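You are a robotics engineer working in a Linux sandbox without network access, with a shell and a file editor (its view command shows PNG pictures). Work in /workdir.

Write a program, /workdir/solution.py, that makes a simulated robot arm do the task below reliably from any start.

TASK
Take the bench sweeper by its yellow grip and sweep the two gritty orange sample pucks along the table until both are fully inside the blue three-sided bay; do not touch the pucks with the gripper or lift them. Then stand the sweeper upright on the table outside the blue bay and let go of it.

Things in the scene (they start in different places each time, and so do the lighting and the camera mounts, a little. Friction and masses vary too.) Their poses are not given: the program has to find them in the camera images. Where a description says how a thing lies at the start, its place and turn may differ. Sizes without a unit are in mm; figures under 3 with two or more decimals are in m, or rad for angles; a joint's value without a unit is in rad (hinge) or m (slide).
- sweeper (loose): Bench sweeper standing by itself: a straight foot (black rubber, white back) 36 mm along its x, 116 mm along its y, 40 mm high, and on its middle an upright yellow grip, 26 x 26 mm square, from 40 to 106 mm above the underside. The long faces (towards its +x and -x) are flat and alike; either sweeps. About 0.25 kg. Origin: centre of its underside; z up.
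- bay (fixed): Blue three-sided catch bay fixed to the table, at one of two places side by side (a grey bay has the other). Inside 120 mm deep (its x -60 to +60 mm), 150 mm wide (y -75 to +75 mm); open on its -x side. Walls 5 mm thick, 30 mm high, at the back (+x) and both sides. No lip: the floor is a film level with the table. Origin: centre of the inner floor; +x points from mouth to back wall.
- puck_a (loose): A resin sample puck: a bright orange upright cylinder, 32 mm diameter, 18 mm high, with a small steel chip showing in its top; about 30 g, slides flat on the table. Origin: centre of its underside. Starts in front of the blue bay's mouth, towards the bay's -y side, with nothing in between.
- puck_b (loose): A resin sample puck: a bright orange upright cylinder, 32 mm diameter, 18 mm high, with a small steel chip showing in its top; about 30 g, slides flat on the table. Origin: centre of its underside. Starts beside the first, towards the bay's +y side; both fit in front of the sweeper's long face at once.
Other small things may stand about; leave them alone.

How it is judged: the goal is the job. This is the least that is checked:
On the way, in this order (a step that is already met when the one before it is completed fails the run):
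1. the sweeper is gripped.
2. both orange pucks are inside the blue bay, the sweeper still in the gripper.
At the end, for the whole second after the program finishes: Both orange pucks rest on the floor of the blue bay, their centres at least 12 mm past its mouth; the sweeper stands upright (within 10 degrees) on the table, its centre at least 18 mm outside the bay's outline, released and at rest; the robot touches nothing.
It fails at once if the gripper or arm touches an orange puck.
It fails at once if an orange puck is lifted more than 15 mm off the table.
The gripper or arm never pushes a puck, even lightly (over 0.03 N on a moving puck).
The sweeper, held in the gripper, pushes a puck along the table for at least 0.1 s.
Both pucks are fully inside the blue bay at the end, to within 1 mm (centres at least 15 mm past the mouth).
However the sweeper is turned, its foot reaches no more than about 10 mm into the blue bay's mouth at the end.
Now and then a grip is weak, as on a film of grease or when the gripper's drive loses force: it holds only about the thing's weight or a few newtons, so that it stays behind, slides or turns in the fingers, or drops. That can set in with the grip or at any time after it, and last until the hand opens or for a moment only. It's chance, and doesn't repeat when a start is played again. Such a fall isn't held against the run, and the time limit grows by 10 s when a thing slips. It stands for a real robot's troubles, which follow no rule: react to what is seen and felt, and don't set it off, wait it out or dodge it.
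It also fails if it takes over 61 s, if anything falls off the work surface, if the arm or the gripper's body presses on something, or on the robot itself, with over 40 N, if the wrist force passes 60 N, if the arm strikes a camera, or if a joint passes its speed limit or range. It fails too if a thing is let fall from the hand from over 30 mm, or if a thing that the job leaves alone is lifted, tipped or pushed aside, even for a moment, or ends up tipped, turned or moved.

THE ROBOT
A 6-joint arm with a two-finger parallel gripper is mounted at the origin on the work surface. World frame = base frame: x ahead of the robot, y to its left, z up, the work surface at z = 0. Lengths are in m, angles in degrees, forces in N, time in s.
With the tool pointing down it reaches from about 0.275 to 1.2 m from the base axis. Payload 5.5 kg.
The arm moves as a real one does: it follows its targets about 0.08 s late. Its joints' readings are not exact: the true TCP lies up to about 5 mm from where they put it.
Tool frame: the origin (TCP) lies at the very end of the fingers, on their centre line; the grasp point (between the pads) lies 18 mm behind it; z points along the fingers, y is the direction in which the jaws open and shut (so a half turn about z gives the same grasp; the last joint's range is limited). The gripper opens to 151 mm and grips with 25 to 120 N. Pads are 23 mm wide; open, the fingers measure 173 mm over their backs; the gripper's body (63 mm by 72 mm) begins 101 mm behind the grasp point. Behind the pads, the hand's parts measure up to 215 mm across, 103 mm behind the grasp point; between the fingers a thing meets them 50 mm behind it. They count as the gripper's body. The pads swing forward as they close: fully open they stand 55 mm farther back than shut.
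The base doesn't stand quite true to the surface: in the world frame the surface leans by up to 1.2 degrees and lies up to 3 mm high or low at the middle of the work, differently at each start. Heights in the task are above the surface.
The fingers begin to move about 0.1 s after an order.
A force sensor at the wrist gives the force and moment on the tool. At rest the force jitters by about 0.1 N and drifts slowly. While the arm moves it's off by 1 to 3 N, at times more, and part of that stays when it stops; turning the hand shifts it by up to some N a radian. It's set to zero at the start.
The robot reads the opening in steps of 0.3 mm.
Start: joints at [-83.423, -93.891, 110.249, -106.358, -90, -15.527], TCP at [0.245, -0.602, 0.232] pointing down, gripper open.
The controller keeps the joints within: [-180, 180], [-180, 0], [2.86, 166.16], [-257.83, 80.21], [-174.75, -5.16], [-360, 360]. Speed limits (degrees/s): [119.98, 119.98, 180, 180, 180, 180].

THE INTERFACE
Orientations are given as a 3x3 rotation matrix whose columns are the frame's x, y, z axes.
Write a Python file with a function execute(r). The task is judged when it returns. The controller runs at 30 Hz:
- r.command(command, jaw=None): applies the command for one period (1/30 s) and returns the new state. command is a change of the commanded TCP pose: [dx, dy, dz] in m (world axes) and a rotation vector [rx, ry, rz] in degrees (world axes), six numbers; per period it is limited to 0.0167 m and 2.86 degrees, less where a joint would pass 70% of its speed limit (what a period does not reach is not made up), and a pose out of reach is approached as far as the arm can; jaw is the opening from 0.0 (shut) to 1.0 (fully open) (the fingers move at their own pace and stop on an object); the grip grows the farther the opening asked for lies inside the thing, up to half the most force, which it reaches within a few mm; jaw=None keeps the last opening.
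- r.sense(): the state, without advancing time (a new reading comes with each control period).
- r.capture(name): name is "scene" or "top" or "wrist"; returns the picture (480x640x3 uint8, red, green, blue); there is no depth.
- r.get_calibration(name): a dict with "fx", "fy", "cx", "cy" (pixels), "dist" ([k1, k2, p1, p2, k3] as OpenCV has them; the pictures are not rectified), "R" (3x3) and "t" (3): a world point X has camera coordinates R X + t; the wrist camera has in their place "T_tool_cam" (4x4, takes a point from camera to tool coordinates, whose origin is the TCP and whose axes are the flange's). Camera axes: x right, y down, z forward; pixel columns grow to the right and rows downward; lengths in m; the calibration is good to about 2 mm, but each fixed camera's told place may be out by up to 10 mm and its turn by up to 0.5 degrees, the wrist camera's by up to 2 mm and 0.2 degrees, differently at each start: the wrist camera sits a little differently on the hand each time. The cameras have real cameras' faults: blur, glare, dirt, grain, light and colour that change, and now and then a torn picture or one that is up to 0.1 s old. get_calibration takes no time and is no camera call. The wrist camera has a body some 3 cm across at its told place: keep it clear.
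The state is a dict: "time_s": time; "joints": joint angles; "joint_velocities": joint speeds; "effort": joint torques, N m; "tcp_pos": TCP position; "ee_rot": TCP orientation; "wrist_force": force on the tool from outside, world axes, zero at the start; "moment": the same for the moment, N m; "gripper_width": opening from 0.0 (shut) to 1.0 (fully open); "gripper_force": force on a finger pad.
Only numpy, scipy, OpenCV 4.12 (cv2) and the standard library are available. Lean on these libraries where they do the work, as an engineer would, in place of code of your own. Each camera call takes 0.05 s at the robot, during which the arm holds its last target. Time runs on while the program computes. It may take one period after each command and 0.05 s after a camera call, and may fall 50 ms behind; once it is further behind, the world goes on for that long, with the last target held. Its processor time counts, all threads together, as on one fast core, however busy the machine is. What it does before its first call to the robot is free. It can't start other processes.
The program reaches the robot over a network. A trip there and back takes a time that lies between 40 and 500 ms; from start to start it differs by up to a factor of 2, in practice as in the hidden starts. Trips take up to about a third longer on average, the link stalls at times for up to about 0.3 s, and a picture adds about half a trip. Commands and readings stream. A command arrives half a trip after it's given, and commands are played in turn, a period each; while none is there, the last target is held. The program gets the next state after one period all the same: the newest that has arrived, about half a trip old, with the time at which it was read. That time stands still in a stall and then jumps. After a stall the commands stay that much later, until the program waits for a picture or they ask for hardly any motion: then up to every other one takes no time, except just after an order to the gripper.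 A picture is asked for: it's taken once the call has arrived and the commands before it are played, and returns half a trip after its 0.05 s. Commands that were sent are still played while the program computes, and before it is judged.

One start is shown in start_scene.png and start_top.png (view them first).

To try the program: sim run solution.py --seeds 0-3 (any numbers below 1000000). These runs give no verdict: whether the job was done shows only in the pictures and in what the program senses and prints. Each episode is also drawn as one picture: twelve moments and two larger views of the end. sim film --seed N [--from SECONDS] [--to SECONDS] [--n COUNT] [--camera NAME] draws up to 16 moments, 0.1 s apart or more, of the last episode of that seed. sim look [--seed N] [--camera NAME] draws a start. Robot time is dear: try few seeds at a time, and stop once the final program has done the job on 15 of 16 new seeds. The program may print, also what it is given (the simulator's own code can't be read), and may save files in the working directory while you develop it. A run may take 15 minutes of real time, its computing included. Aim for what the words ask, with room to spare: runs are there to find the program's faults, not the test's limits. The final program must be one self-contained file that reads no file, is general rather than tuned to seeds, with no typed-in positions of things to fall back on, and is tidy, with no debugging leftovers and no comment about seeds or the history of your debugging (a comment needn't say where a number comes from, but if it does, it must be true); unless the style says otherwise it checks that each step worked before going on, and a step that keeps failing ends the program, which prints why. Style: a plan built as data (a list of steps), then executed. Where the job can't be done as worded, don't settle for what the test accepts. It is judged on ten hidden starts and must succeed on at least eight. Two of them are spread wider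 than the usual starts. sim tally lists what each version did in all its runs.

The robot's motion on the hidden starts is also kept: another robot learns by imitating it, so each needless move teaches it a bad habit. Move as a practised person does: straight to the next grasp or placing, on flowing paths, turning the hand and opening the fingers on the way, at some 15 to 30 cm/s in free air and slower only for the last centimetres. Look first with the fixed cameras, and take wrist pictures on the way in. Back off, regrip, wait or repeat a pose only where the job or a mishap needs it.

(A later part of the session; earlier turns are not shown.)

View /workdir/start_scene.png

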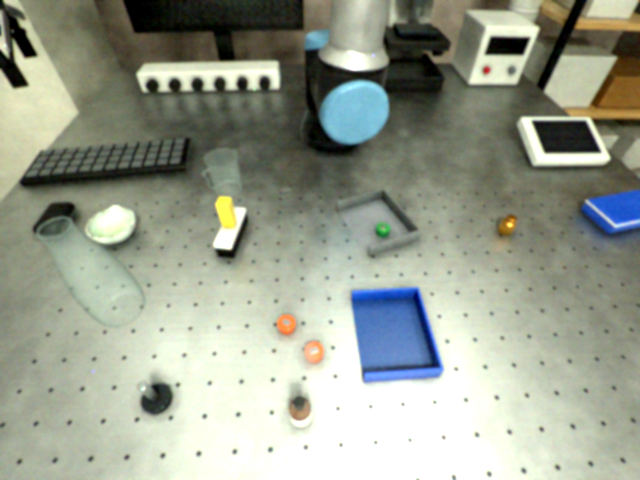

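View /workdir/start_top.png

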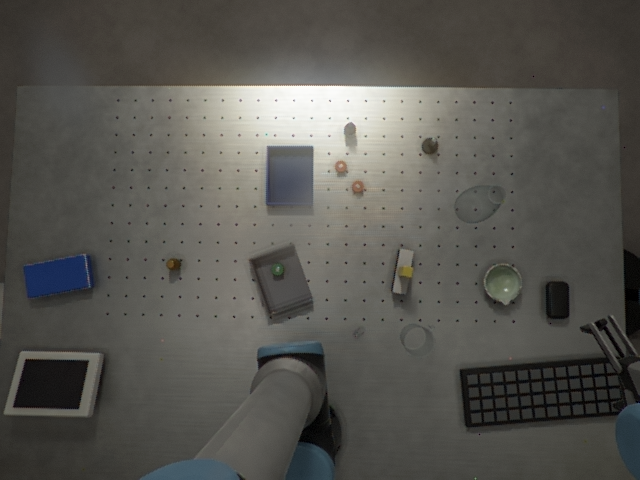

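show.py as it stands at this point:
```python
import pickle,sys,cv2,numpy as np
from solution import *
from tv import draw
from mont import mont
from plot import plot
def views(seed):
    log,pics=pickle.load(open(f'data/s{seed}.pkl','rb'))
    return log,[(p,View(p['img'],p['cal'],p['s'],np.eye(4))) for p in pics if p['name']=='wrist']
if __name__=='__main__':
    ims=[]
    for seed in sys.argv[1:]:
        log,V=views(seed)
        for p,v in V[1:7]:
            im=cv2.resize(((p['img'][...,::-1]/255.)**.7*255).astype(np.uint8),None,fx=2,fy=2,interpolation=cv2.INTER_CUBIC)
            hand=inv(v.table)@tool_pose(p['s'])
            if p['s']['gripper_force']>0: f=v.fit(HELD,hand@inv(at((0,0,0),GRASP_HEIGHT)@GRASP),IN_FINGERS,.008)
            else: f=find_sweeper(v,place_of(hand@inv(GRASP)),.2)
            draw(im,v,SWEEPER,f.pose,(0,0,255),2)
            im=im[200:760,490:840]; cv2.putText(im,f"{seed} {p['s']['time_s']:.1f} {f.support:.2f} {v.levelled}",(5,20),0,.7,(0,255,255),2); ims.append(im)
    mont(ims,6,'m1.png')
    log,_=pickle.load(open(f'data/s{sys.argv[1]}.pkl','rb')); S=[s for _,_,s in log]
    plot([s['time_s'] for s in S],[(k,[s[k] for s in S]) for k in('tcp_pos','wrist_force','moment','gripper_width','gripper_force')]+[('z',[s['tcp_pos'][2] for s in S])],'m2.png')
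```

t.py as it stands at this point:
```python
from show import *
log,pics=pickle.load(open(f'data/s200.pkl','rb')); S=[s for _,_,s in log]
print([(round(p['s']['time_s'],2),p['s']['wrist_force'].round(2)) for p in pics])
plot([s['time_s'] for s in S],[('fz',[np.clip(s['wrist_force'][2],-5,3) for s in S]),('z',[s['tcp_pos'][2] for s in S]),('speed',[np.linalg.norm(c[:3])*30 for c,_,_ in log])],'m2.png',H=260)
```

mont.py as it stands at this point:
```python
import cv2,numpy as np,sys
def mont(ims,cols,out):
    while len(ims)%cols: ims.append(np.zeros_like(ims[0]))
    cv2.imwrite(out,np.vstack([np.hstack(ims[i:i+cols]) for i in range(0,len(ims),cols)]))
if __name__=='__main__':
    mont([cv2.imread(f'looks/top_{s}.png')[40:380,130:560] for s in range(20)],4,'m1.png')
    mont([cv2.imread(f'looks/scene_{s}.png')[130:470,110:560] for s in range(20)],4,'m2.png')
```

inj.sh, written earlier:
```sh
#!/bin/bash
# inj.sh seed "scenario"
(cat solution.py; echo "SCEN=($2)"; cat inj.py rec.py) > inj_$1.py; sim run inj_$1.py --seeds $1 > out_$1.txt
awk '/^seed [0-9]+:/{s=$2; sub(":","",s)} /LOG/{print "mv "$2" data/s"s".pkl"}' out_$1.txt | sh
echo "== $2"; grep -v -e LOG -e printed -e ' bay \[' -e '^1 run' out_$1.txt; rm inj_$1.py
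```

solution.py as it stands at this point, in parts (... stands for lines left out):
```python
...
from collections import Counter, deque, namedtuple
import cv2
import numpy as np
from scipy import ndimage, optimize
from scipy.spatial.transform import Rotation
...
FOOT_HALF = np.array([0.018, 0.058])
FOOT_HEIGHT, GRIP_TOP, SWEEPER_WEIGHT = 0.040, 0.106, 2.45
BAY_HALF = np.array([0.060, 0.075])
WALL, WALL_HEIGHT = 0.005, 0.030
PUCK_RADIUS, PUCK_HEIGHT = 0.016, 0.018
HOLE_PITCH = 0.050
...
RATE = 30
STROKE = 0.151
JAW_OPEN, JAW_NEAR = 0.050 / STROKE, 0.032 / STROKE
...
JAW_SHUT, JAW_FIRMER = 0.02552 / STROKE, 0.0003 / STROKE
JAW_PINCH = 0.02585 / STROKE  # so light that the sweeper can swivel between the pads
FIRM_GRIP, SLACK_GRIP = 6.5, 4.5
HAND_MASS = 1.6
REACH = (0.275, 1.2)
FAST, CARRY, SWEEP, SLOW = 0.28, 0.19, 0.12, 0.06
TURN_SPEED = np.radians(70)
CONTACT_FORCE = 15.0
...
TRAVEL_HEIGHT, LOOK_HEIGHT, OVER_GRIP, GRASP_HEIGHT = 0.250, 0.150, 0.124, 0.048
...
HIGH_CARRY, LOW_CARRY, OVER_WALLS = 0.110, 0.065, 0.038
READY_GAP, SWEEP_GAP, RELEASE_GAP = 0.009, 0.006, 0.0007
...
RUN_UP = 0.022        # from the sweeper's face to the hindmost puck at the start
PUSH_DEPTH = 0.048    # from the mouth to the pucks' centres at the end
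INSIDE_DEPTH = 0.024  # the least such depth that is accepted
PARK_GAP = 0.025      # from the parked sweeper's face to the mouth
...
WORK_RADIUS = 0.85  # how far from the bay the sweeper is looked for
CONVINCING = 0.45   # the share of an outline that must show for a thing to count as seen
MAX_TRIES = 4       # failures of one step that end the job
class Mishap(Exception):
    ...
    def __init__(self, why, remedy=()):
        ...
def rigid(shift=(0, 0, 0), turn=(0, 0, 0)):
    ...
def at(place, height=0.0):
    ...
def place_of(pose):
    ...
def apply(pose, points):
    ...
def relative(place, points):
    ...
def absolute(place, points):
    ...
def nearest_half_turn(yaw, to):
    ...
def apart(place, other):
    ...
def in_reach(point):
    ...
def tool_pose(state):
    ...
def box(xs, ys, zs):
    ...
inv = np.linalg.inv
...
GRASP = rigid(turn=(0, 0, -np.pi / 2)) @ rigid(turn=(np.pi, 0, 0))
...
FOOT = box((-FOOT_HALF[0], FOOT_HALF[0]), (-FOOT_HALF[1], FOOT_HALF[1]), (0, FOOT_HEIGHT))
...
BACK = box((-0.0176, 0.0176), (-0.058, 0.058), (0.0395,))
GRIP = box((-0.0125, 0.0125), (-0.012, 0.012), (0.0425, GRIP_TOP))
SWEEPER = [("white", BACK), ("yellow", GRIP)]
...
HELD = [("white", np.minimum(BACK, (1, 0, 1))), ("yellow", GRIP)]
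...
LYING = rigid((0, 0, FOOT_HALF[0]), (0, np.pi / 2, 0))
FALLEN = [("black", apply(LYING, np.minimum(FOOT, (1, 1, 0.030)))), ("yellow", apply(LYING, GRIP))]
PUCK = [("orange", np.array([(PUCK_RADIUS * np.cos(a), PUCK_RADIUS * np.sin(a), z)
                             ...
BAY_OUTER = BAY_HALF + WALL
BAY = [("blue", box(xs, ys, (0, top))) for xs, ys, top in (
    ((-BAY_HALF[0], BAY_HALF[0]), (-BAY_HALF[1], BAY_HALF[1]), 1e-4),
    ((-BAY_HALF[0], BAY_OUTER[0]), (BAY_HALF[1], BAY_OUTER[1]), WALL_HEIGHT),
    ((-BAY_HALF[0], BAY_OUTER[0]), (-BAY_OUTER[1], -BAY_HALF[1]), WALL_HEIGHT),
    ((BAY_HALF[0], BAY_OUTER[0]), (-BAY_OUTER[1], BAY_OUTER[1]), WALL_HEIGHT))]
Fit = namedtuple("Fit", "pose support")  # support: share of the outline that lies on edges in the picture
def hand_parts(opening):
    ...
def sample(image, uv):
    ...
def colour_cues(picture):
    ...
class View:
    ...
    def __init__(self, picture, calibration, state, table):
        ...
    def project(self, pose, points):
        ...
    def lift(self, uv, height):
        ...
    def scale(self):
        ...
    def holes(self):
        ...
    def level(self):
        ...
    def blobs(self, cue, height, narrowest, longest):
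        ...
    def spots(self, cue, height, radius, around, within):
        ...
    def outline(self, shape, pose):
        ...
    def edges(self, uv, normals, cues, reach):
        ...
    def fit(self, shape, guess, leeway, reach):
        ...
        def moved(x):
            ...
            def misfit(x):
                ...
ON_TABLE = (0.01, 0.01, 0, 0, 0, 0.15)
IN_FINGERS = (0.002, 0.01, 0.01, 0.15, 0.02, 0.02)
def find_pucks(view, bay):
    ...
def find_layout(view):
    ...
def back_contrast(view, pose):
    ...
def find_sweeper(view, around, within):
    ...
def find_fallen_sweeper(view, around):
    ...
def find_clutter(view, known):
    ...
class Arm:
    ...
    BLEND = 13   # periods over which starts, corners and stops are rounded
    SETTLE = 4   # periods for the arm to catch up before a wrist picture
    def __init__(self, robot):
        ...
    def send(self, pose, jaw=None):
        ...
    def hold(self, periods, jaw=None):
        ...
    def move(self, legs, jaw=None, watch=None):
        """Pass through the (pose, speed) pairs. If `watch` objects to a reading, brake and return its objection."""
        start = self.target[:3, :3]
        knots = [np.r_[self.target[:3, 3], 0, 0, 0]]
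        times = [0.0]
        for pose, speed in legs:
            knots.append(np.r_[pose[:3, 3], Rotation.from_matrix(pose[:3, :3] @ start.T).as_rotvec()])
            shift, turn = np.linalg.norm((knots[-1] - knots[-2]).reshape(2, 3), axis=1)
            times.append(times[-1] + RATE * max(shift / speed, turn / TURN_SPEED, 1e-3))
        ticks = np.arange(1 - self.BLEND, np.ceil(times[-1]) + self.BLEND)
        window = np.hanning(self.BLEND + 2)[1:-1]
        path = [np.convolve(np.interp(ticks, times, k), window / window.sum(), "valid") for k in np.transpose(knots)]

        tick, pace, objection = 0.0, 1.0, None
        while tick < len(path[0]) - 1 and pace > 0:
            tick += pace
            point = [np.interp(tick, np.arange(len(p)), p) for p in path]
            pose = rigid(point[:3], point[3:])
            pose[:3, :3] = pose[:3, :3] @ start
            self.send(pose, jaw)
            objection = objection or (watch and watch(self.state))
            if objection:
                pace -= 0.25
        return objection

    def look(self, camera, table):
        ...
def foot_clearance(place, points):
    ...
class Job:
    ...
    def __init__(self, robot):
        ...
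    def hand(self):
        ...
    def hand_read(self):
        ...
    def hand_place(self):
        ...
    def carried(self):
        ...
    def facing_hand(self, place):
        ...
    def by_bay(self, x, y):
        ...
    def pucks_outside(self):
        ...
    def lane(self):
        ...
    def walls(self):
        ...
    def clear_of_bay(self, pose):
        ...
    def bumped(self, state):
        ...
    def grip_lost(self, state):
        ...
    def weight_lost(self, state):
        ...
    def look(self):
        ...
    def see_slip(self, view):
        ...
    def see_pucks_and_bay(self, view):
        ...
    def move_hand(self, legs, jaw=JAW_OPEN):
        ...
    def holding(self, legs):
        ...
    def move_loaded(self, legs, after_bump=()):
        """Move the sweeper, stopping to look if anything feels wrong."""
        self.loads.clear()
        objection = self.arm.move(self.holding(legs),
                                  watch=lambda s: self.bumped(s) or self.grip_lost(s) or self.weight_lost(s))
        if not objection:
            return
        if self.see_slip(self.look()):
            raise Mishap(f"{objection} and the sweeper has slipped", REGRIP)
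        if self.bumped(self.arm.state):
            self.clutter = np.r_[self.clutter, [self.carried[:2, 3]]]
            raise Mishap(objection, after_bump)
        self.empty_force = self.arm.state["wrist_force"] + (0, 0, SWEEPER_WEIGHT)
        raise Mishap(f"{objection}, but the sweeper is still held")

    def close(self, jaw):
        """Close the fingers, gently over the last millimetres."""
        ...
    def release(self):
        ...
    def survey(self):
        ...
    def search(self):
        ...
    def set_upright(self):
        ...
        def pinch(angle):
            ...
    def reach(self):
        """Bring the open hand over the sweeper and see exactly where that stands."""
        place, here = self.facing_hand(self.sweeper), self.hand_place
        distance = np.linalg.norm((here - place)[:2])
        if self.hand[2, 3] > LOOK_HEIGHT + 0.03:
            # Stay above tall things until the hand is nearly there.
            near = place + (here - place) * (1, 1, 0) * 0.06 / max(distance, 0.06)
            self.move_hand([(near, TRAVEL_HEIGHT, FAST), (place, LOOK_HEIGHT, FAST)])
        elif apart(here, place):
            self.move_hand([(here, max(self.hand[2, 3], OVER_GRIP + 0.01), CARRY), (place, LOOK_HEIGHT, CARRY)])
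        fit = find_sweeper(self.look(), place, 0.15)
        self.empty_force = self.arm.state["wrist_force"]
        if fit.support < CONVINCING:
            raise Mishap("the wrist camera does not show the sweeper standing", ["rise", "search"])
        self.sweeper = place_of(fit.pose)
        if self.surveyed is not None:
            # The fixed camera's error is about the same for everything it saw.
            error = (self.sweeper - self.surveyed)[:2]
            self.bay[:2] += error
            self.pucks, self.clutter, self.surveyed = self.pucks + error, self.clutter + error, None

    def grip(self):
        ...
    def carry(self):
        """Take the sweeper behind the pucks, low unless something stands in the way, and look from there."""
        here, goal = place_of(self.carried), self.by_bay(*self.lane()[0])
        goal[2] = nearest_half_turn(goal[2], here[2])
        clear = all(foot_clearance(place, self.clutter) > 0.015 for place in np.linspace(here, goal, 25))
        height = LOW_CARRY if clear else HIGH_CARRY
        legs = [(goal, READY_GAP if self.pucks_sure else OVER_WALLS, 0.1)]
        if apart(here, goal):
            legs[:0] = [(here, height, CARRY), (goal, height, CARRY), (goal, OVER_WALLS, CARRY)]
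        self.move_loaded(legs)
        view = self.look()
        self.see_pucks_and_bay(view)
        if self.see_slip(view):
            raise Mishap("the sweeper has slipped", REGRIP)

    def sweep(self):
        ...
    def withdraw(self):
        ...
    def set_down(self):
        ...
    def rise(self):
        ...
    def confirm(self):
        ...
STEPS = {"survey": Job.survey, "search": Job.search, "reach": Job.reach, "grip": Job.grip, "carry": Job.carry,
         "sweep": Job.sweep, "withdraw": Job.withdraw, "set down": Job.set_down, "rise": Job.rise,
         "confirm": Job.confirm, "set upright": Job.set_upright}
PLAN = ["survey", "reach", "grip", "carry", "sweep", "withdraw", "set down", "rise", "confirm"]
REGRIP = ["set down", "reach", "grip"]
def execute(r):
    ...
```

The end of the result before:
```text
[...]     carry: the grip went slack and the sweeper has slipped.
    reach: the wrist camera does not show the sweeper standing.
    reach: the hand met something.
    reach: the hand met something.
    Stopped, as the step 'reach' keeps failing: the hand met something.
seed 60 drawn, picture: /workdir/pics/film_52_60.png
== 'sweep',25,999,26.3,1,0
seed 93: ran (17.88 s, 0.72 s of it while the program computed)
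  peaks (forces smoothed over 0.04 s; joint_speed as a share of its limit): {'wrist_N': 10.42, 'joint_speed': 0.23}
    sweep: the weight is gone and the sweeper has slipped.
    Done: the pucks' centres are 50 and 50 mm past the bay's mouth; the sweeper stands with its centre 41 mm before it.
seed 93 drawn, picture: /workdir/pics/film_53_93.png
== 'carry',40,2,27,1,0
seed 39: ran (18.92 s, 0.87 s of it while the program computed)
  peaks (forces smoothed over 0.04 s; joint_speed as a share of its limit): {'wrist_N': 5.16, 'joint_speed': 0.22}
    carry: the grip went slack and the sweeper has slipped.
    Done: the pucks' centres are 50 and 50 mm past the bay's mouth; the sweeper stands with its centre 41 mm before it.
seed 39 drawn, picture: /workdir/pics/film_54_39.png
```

```bash
cd /workdir; cat > t.py <<'E'
from show import *
log,pics=pickle.load(open(f'data/s60.pkl','rb')); S=[s for _,_,s in log]
P=[p for p in pics if p['name']=='wrist']
print([(round(p['s']['time_s'],2),p['s']['tcp_pos'].round(3),p['s']['wrist_force'].round(1)) for p in P])
mont([cv2.putText(p['img'][...,::-1].copy(),'%.1f'%p['s']['time_s'],(5,25),0,.8,(0,255,255),2) for p in P[:6]],3,'m1.png')
for s in S:
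    if np.linalg.norm(s['wrist_force'])>8: print(round(s['time_s'],2),s['tcp_pos'].round(3),s['wrist_force'].round(1))
E
python3 t.py; sim film --seed 60 --from 5 --to 11 --n 16 --camera scene
```

View /workdir/m1.png

```text
[(3.16, array([ 0.643, -0.306,  0.15 ]), array([-0.6, -0.2,  0.1])), (5.1, array([ 0.629, -0.304,  0.047]), array([ 0.1, -1. ,  0.9])), (6.74, array([ 0.578, -0.205,  0.103]), array([-14.8,   5. ,  55.9])), (7.49, array([ 0.578, -0.205,  0.102]), array([ 3.2,  2.3, 24.7])), (8.59, array([ 0.575, -0.203,  0.148]), array([-1.3,  0.1,  0.1])), (9.58, array([ 0.575, -0.204,  0.148]), array([-1.1,  0.1,  0.1])), (10.65, array([ 0.575, -0.204,  0.148]), array([-1.1,  0.2,  0.1]))]
6.92 [ 0.578 -0.206  0.103] [-14.7   4.9  55.8]
6.96 [ 0.578 -0.206  0.103] [-14.6   5.   55.8]
6.99 [ 0.578 -0.206  0.103] [-14.6   5.   55.8]
7.03 [ 0.578 -0.206  0.103] [-14.6   5.2  55.7]
7.05 [ 0.578 -0.206  0.103] [-14.6   5.1  55.8]
7.09 [ 0.578 -0.206  0.103] [-14.6   5.   55.7]
7.12 [ 0.578 -0.206  0.103] [-9.9  4.5 49.1]
7.16 [ 0.578 -0.205  0.103] [-5.4  3.8 40.6]
7.19 [ 0.578 -0.205  0.103] [-1.1  3.1 31.6]
7.22 [ 0.578 -0.205  0.102] [ 2.5  2.4 23.2]
7.26 [ 0.578 -0.205  0.102] [ 3.6  2.7 22.8]
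7.56 [ 0.578 -0.205  0.102] [ 2.9  2.3 24.9]
7.58 [ 0.578 -0.205  0.102] [ 3.   2.4 24.8]
7.58 [ 0.578 -0.205  0.102] [ 3.   2.4 24.8]
7.58 [ 0.578 -0.205  0.102] [ 3.   2.4 24.8]
7.7 [ 0.578 -0.205  0.102] [ 2.9  2.5 24.8]
7.74 [ 0.578 -0.205  0.102] [ 2.9  2.3 24.8]
7.78 [ 0.578 -0.205  0.102] [ 3.   2.4 24.6]
7.81 [ 0.578 -0.205  0.102] [ 3.5  2.3 23. ]
7.83 [ 0.577 -0.205  0.102] [ 4.   2.4 20.3]
7.87 [ 0.577 -0.204  0.102] [ 4.2  2.1 14.1]
picture: /workdir/pics/part_4_60.png
```

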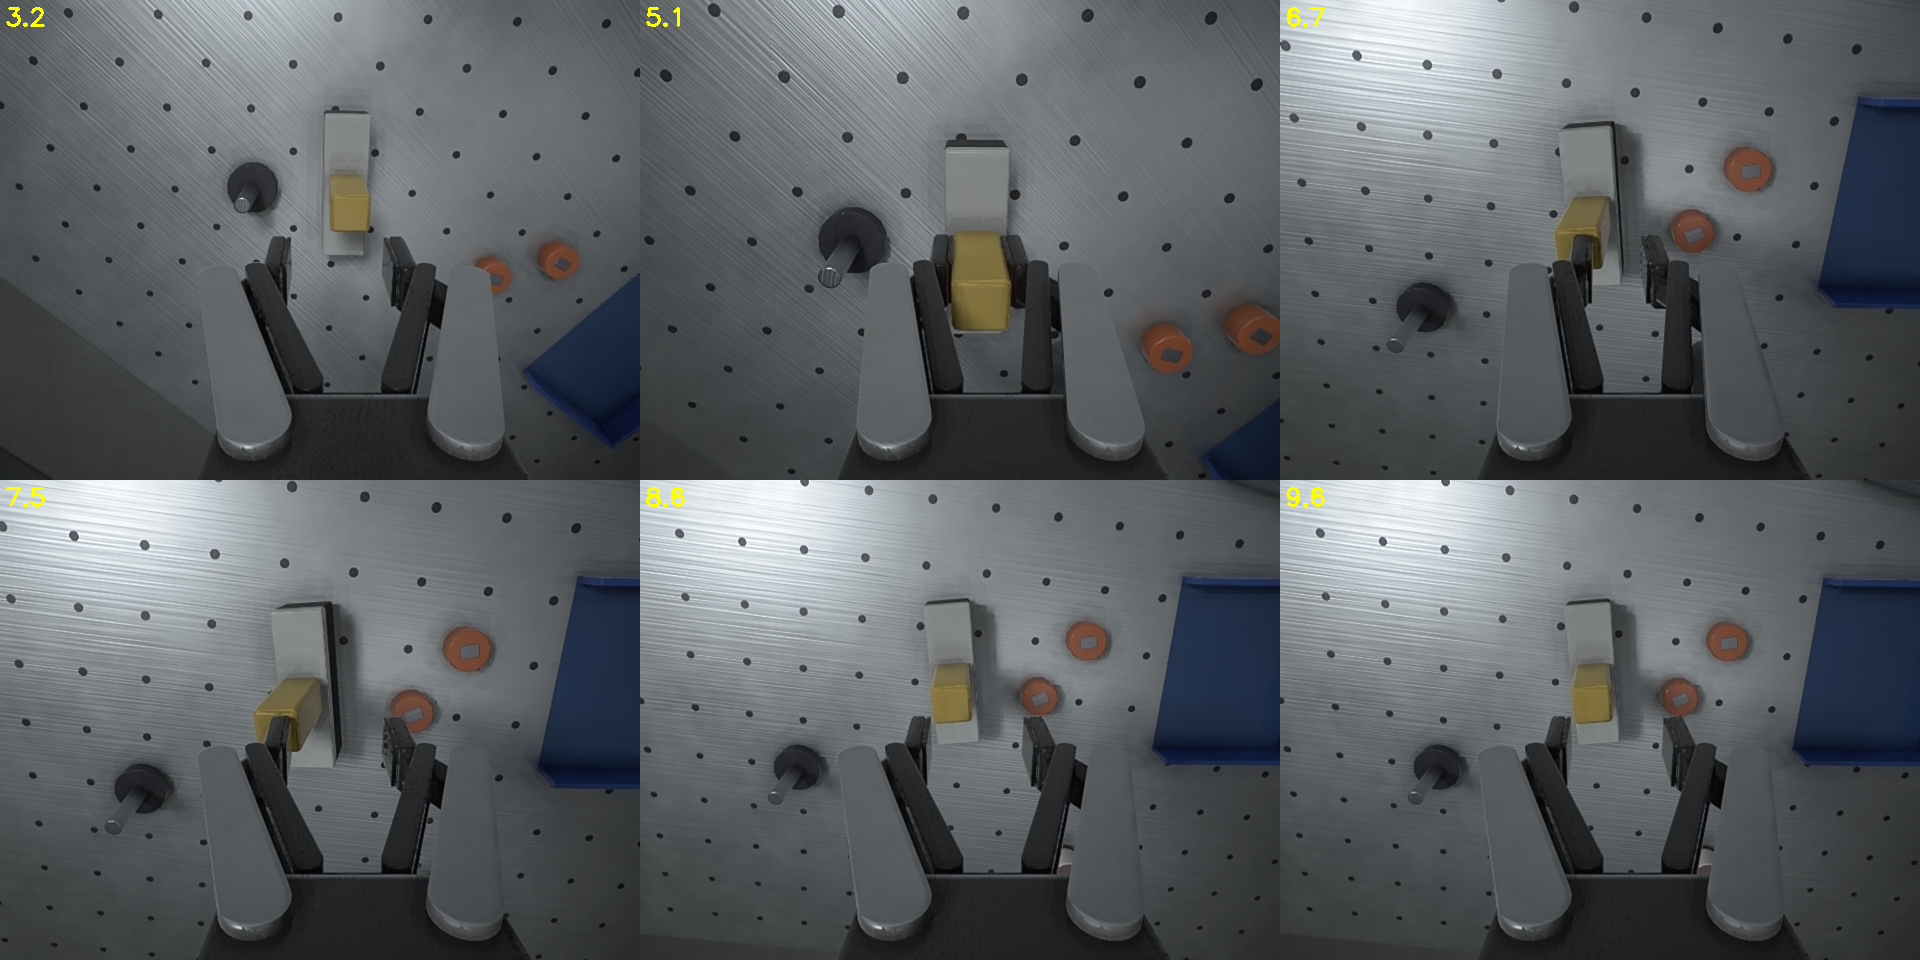

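```bash
cd /workdir; python3 - <<'E'
s=open('/workdir/solution.py').read()
def rep(a,b):
    global s
    assert s.count(a)==1,(s.count(a),a); s=s.replace(a,b)
rep('''        """Pass through the (pose, speed) pairs. If `watch` objects to a reading, brake and return its objection."""''','''        """Pass through the (pose, speed) pairs.

        If `watch` objects to a reading, brake, take back the last of any descent, and return its objection.
        """''')
rep('''        tick, pace, objection = 0.0, 1.0, None
''','''        tick, pace, objection = 0.0, 1.0, None
        heights = deque([self.target[2, 3]], maxlen=9)
''')
rep('''            pose[:3, :3] = pose[:3, :3] @ start
''','''            pose[:3, :3] = pose[:3, :3] @ start
            if objection:
                pose[2, 3] = max(pose[2, 3], min(heights[0], self.target[2, 3] + 0.008))
            else:
                heights.append(pose[2, 3])
''')
rep("(goal, height, CARRY), (goal, OVER_WALLS, CARRY)]","(goal, height, CARRY), (goal, LOW_CARRY, CARRY)]")
rep("else OVER_WALLS, 0.1)]","else OVER_WALLS, SWEEP)]")
rep('''        self.empty_force = self.arm.state["wrist_force"]
        if fit.support < CONVINCING:
            raise Mishap("the wrist camera does not show the sweeper standing", ["rise", "search"])
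        self.sweeper = place_of(fit.pose)
''','''        if self.bumped(self.arm.state):
            raise Mishap("the hand rests on something", ["rise"])
        if fit.support < CONVINCING:
            raise Mishap("the wrist camera does not show the sweeper standing", ["rise", "search"])
        self.sweeper, self.empty_force = place_of(fit.pose), self.arm.state["wrist_force"]
''')
open('/workdir/solution.py','w').write(s)
E
./inj.sh 60 "'carry',28,999,26.3,1,0"; ./inj.sh 60 "'carry',32,999,26.3,1,0"; ./inj.sh 41 "'carry',36,999,26.3,1,0"
```

```text
== 'carry',28,999,26.3,1,0
seed 60: ran (19.1 s, 0.77 s of it while the program computed)
  peaks (forces smoothed over 0.04 s; joint_speed as a share of its limit): {'wrist_N': 4.72, 'joint_speed': 0.39}
    carry: the grip went slack and the sweeper has slipped.
    Done: the pucks' centres are 50 and 50 mm past the bay's mouth; the sweeper stands with its centre 42 mm before it.
seed 60 drawn, picture: /workdir/pics/film_55_60.png
== 'carry',32,999,26.3,1,0
seed 60: ran (17.72 s, 0.81 s of it while the program computed)
  peaks (forces smoothed over 0.04 s; joint_speed as a share of its limit): {'wrist_N': 6.35, 'joint_speed': 0.39}
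    carry: the grip went slack and the sweeper has slipped.
    Done: the pucks' centres are 50 and 50 mm past the bay's mouth; the sweeper stands with its centre 42 mm before it.
seed 60 drawn, picture: /workdir/pics/film_56_60.png
== 'carry',36,999,26.3,1,0
seed 41: ran (19.98 s, 0.74 s of it while the program computed)
  peaks (forces smoothed over 0.04 s; joint_speed as a share of its limit): {'wrist_N': 4.67, 'joint_speed': 0.43}
    carry: the grip went slack and the sweeper has slipped.
    Done: the pucks' centres are 51 and 51 mm past the bay's mouth; the sweeper stands with its centre 41 mm before it.
seed 41 drawn, picture: /workdir/pics/film_57_41.png
```

```bash
cd /workdir; (sim run solution.py --seeds 300-307; sim run solution.py --seeds 308-315) > f2.txt; grep -v -e drawn -e printed f2.txt
python3 - <<'E'
import re,cv2
from mont import mont
F=re.findall(r'picture: (\S+)',open('f2.txt').read())
mont([cv2.putText(cv2.resize(cv2.imread(f)[675:,:],(960,360)),f[-7:-4],(400,30),0,1,(0,255,255),2) for f in F[:8]],2,'m1.png')
mont([cv2.putText(cv2.resize(cv2.imread(f)[675:,:],(960,360)),f[-7:-4],(400,30),0,1,(0,255,255),2) for f in F[8:]],2,'m2.png')
E
```

View /workdir/m1.png

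View /workdir/m2.png

```text
seed 300: ran (14.66 s, 0.52 s of it while the program computed)
  peaks (forces smoothed over 0.04 s; joint_speed as a share of its limit): {'wrist_N': 3.62, 'joint_speed': 0.47}
    Done: the pucks' centres are 51 and 51 mm past the bay's mouth; the sweeper stands with its centre 42 mm before it.
seed 301: ran (15.57 s, 0.51 s of it while the program computed)
  peaks (forces smoothed over 0.04 s; joint_speed as a share of its limit): {'wrist_N': 3.66, 'joint_speed': 0.22}
    Done: the pucks' centres are 50 and 50 mm past the bay's mouth; the sweeper stands with its centre 42 mm before it.
seed 302: ran (15.13 s, 0.55 s of it while the program computed)
  peaks (forces smoothed over 0.04 s; joint_speed as a share of its limit): {'wrist_N': 3.83, 'joint_speed': 0.28}
    Done: the pucks' centres are 50 and 50 mm past the bay's mouth; the sweeper stands with its centre 42 mm before it.
seed 303: ran (14.25 s, 0.52 s of it while the program computed)
  peaks (forces smoothed over 0.04 s; joint_speed as a share of its limit): {'wrist_N': 4.27, 'joint_speed': 0.22}
    Done: the pucks' centres are 51 and 51 mm past the bay's mouth; the sweeper stands with its centre 41 mm before it.
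seed 304: ran (15.6 s, 0.49 s of it while the program computed)
  peaks (forces smoothed over 0.04 s; joint_speed as a share of its limit): {'wrist_N': 4.51, 'joint_speed': 0.48}
    Done: the pucks' centres are 51 and 51 mm past the bay's mouth; the sweeper stands with its centre 41 mm before it.
seed 305: ran (15.02 s, 0.57 s of it while the program computed)
  peaks (forces smoothed over 0.04 s; joint_speed as a share of its limit): {'wrist_N': 4.67, 'joint_speed': 0.44}
    Done: the pucks' centres are 50 and 50 mm past the bay's mouth; the sweeper stands with its centre 42 mm before it.
seed 306: ran (15.38 s, 0.57 s of it while the program computed)
  peaks (forces smoothed over 0.04 s; joint_speed as a share of its limit): {'wrist_N': 4.65, 'joint_speed': 0.34}
    Done: the pucks' centres are 51 and 51 mm past the bay's mouth; the sweeper stands with its centre 41 mm before it.
seed 307: ran (14.61 s, 0.57 s of it while the program computed)
  peaks (forces smoothed over 0.04 s; joint_speed as a share of its limit): {'wrist_N': 4.46, 'joint_speed': 0.24}
    Done: the pucks' centres are 51 and 50 mm past the bay's mouth; the sweeper stands with its centre 42 mm before it.
8 run
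seed 308: ran (14.64 s, 0.61 s of it while the program computed)
  peaks (forces smoothed over 0.04 s; joint_speed as a share of its limit): {'wrist_N': 4.55, 'joint_speed': 0.21}
    Done: the pucks' centres are 50 and 50 mm past the bay's mouth; the sweeper stands with its centre 41 mm before it.
seed 309: ran (14.47 s, 0.57 s of it while the program computed)
  peaks (forces smoothed over 0.04 s; joint_speed as a share of its limit): {'wrist_N': 4.66, 'joint_speed': 0.46}
    Done: the pucks' centres are 50 and 51 mm past the bay's mouth; the sweeper stands with its centre 42 mm before it.
seed 310: ran (15.09 s, 0.47 s of it while the program computed)
  peaks (forces smoothed over 0.04 s; joint_speed as a share of its limit): {'wrist_N': 4.14, 'joint_speed': 0.24}
    Done: the pucks' centres are 49 and 49 mm past the bay's mouth; the sweeper stands with its centre 42 mm before it.
seed 311: ran (14.95 s, 0.54 s of it while the program computed)
  peaks (forces smoothed over 0.04 s; joint_speed as a share of its limit): {'wrist_N': 4.7, 'joint_speed': 0.28}
    Done: the pucks' centres are 50 and 49 mm past the bay's mouth; the sweeper stands with its centre 42 mm before it.
seed 312: ran (15.27 s, 0.52 s of it while the program computed)
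  peaks (forces smoothed over 0.04 s; joint_speed as a share of its limit): {'wrist_N': 4.57, 'joint_speed': 0.35}
    Done: the pucks' centres are 50 and 50 mm past the bay's mouth; the sweeper stands with its centre 42 mm before it.
seed 313: ran (15.18 s, 0.57 s of it while the program computed)
  peaks (forces smoothed over 0.04 s; joint_speed as a share of its limit): {'wrist_N': 4.8, 'joint_speed': 0.4}
    Done: the pucks' centres are 51 and 50 mm past the bay's mouth; the sweeper stands with its centre 42 mm before it.
seed 314: ran (14.18 s, 0.6 s of it while the program computed)
  peaks (forces smoothed over 0.04 s; joint_speed as a share of its limit): {'wrist_N': 4.5, 'joint_speed': 0.22}
    Done: the pucks' centres are 50 and 50 mm past the bay's mouth; the sweeper stands with its centre 41 mm before it.
seed 315: ran (15.06 s, 0.54 s of it while the program computed)
  peaks (forces smoothed over 0.04 s; joint_speed as a share of its limit): {'wrist_N': 4.86, 'joint_speed': 0.43}
    Done: the pucks' centres are 50 and 49 mm past the bay's mouth; the sweeper stands with its centre 42 mm before it.
8 run
```

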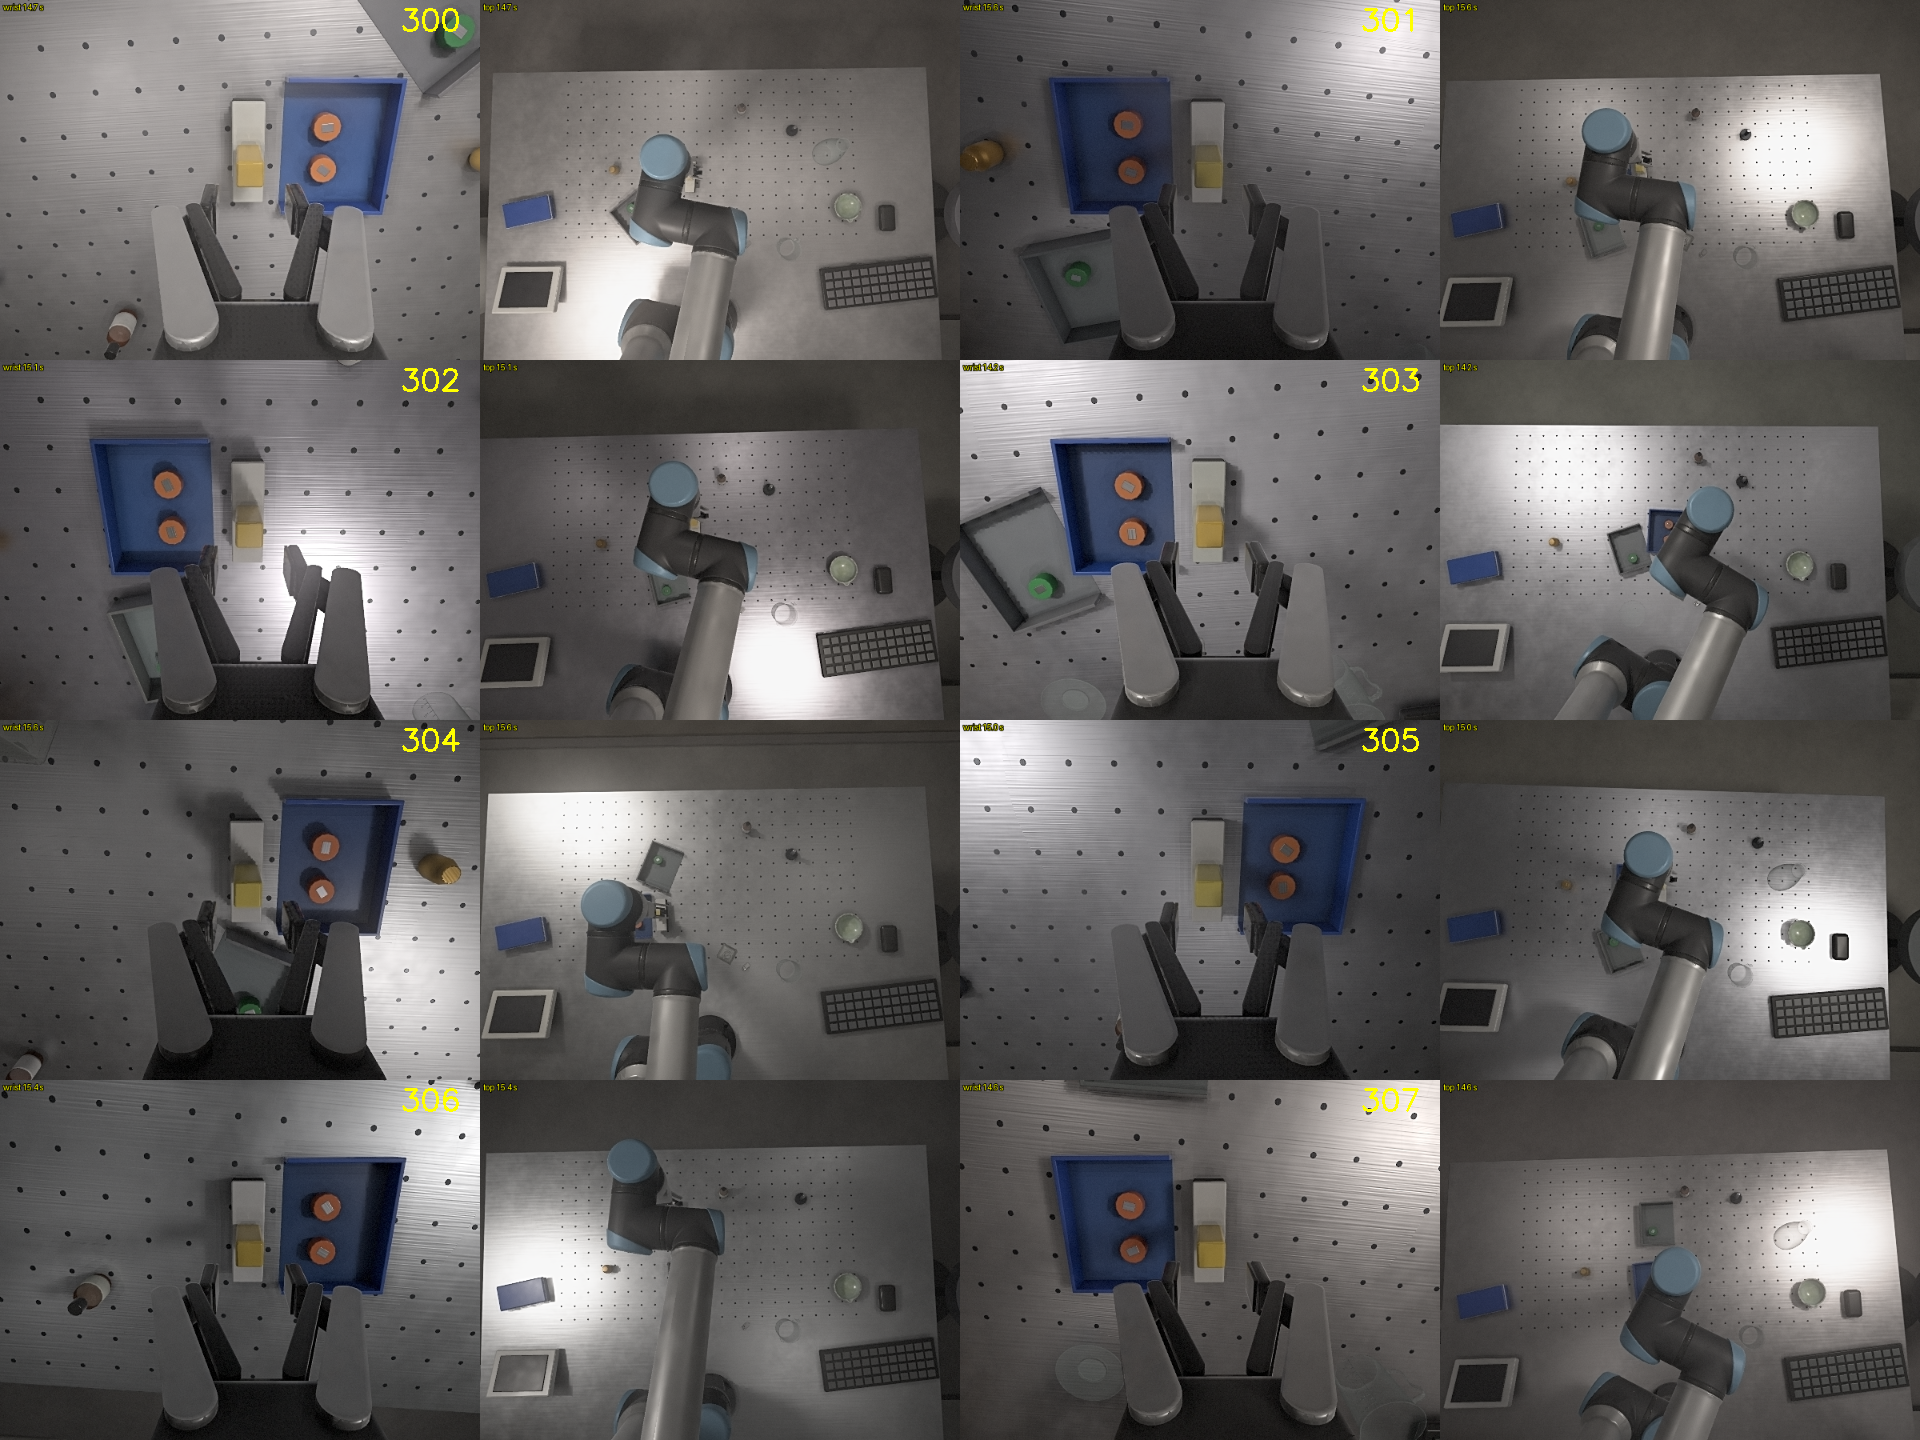

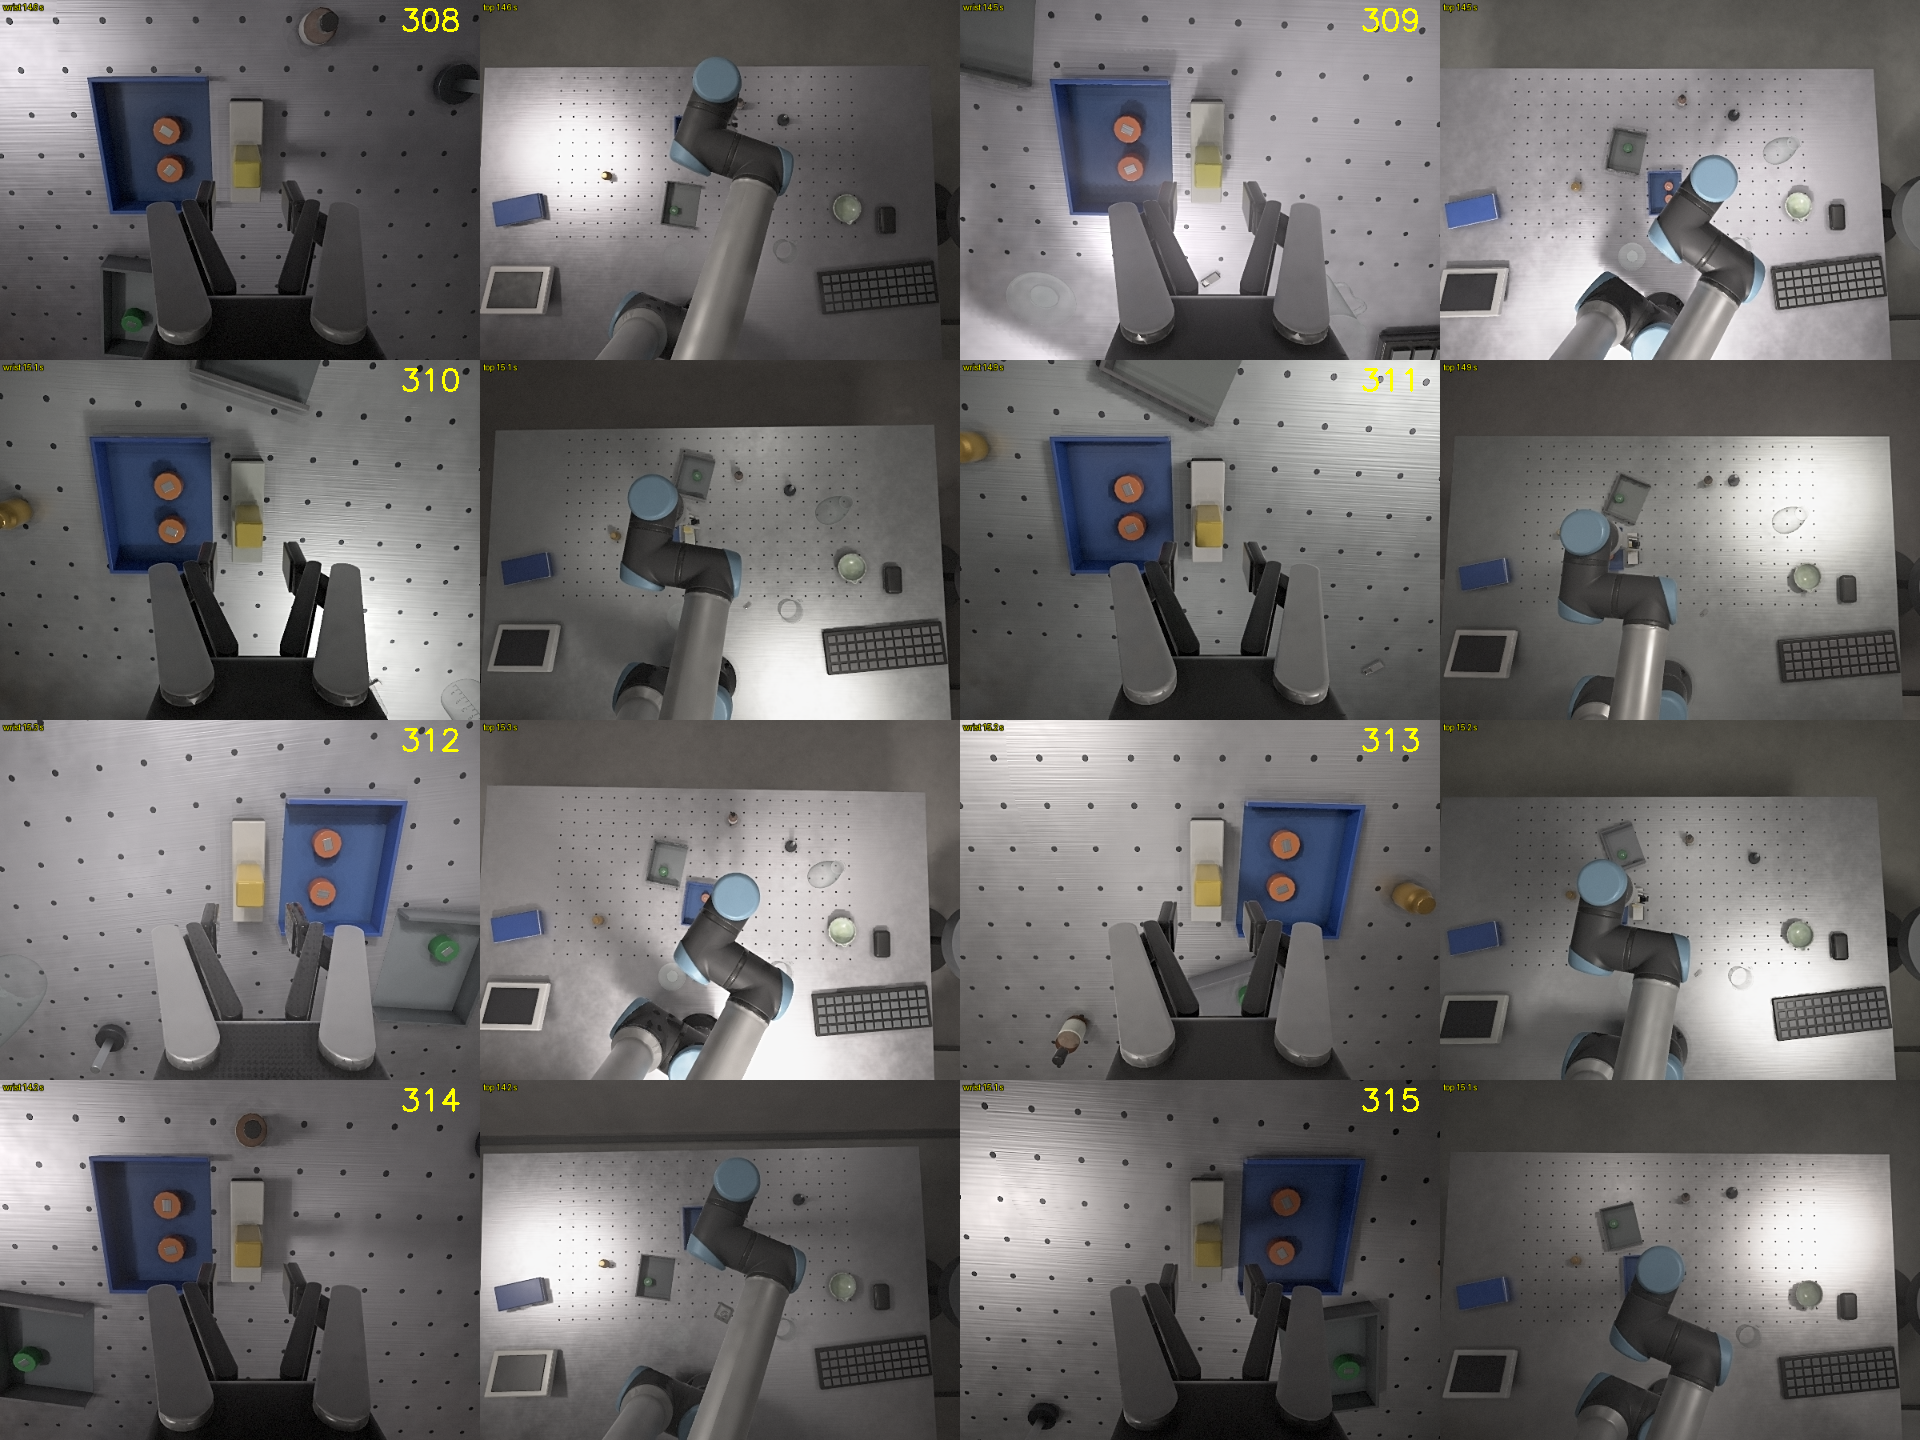

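```bash
cd /workdir; sim tally solution.py | tail -8; grep -n -i -e seed -e 'open(' -e pickle -e print solution.py; wc -l solution.py
```

```text
version 31, inj_36.py: 1 runs, on seeds 36; peak wrist force 5 N, highest fall 0 mm, largest shift of a thing to be left alone 0 mm
version 32, inj_60.py: 1 runs, on seeds 60; peak wrist force 59 N, highest fall 1 mm, largest shift of a thing to be left alone 0 mm
version 33, inj_93.py: 1 runs, on seeds 93; peak wrist force 10 N, highest fall 0 mm, largest shift of a thing to be left alone 0 mm
version 34, inj_39.py: 1 runs, on seeds 39; peak wrist force 5 N, highest fall 13 mm, largest shift of a thing to be left alone 0 mm
version 35, inj_60.py: 1 runs, on seeds 60; peak wrist force 5 N, highest fall 2 mm, largest shift of a thing to be left alone 0 mm
version 36, inj_60.py: 1 runs, on seeds 60; peak wrist force 6 N, highest fall 0 mm, largest shift of a thing to be left alone 0 mm
version 37, inj_41.py: 1 runs, on seeds 41; peak wrist force 5 N, highest fall 19 mm, largest shift of a thing to be left alone 0 mm
version 38, solution.py as it stands: 16 runs, on seeds 300-315; peak wrist force 5 N, highest fall 0 mm, largest shift of a thing to be left alone 0 mm
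889:                print(f"Stopped, as the step '{step}' keeps failing: {mishap}.")
891:            print(f"{step}: {mishap}.")
895:    print(f"Done: the pucks' centres are {depths[0]:.0f} and {depths[1]:.0f} mm past the bay's mouth; "
896 solution.py
```

```bash
cd /workdir; sim tally | cut -c1-230
```

```text
versions 1-26: 39 runs
version 27, dev.py: 1 runs, on seeds 29; peak wrist force 42 N, highest fall 0 mm, largest shift of a thing to be left alone 1 mm
version 28, dev.py: 1 runs, on seeds 34; peak wrist force 4 N, highest fall 1 mm, largest shift of a thing to be left alone 0 mm
version 29, solution.py: 8 runs, on seeds 200-207; peak wrist force 6 N, highest fall 0 mm, largest shift of a thing to be left alone 0 mm
version 30, dev.py: 1 runs, on seeds 200; peak wrist force 4 N, highest fall 0 mm, largest shift of a thing to be left alone 0 mm
version 31, inj_36.py: 1 runs, on seeds 36; peak wrist force 5 N, highest fall 0 mm, largest shift of a thing to be left alone 0 mm
version 32, inj_60.py: 1 runs, on seeds 60; peak wrist force 59 N, highest fall 1 mm, largest shift of a thing to be left alone 0 mm
version 33, inj_93.py: 1 runs, on seeds 93; peak wrist force 10 N, highest fall 0 mm, largest shift of a thing to be left alone 0 mm
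version 34, inj_39.py: 1 runs, on seeds 39; peak wrist force 5 N, highest fall 13 mm, largest shift of a thing to be left alone 0 mm
version 35, inj_60.py: 1 runs, on seeds 60; peak wrist force 5 N, highest fall 2 mm, largest shift of a thing to be left alone 0 mm
version 36, inj_60.py: 1 runs, on seeds 60; peak wrist force 6 N, highest fall 0 mm, largest shift of a thing to be left alone 0 mm
version 37, inj_41.py: 1 runs, on seeds 41; peak wrist force 5 N, highest fall 19 mm, largest shift of a thing to be left alone 0 mm
version 38, solution.py as it stands: 16 runs, on seeds 300-315; peak wrist force 5 N, highest fall 0 mm, largest shift of a thing to be left alone 0 mm
```

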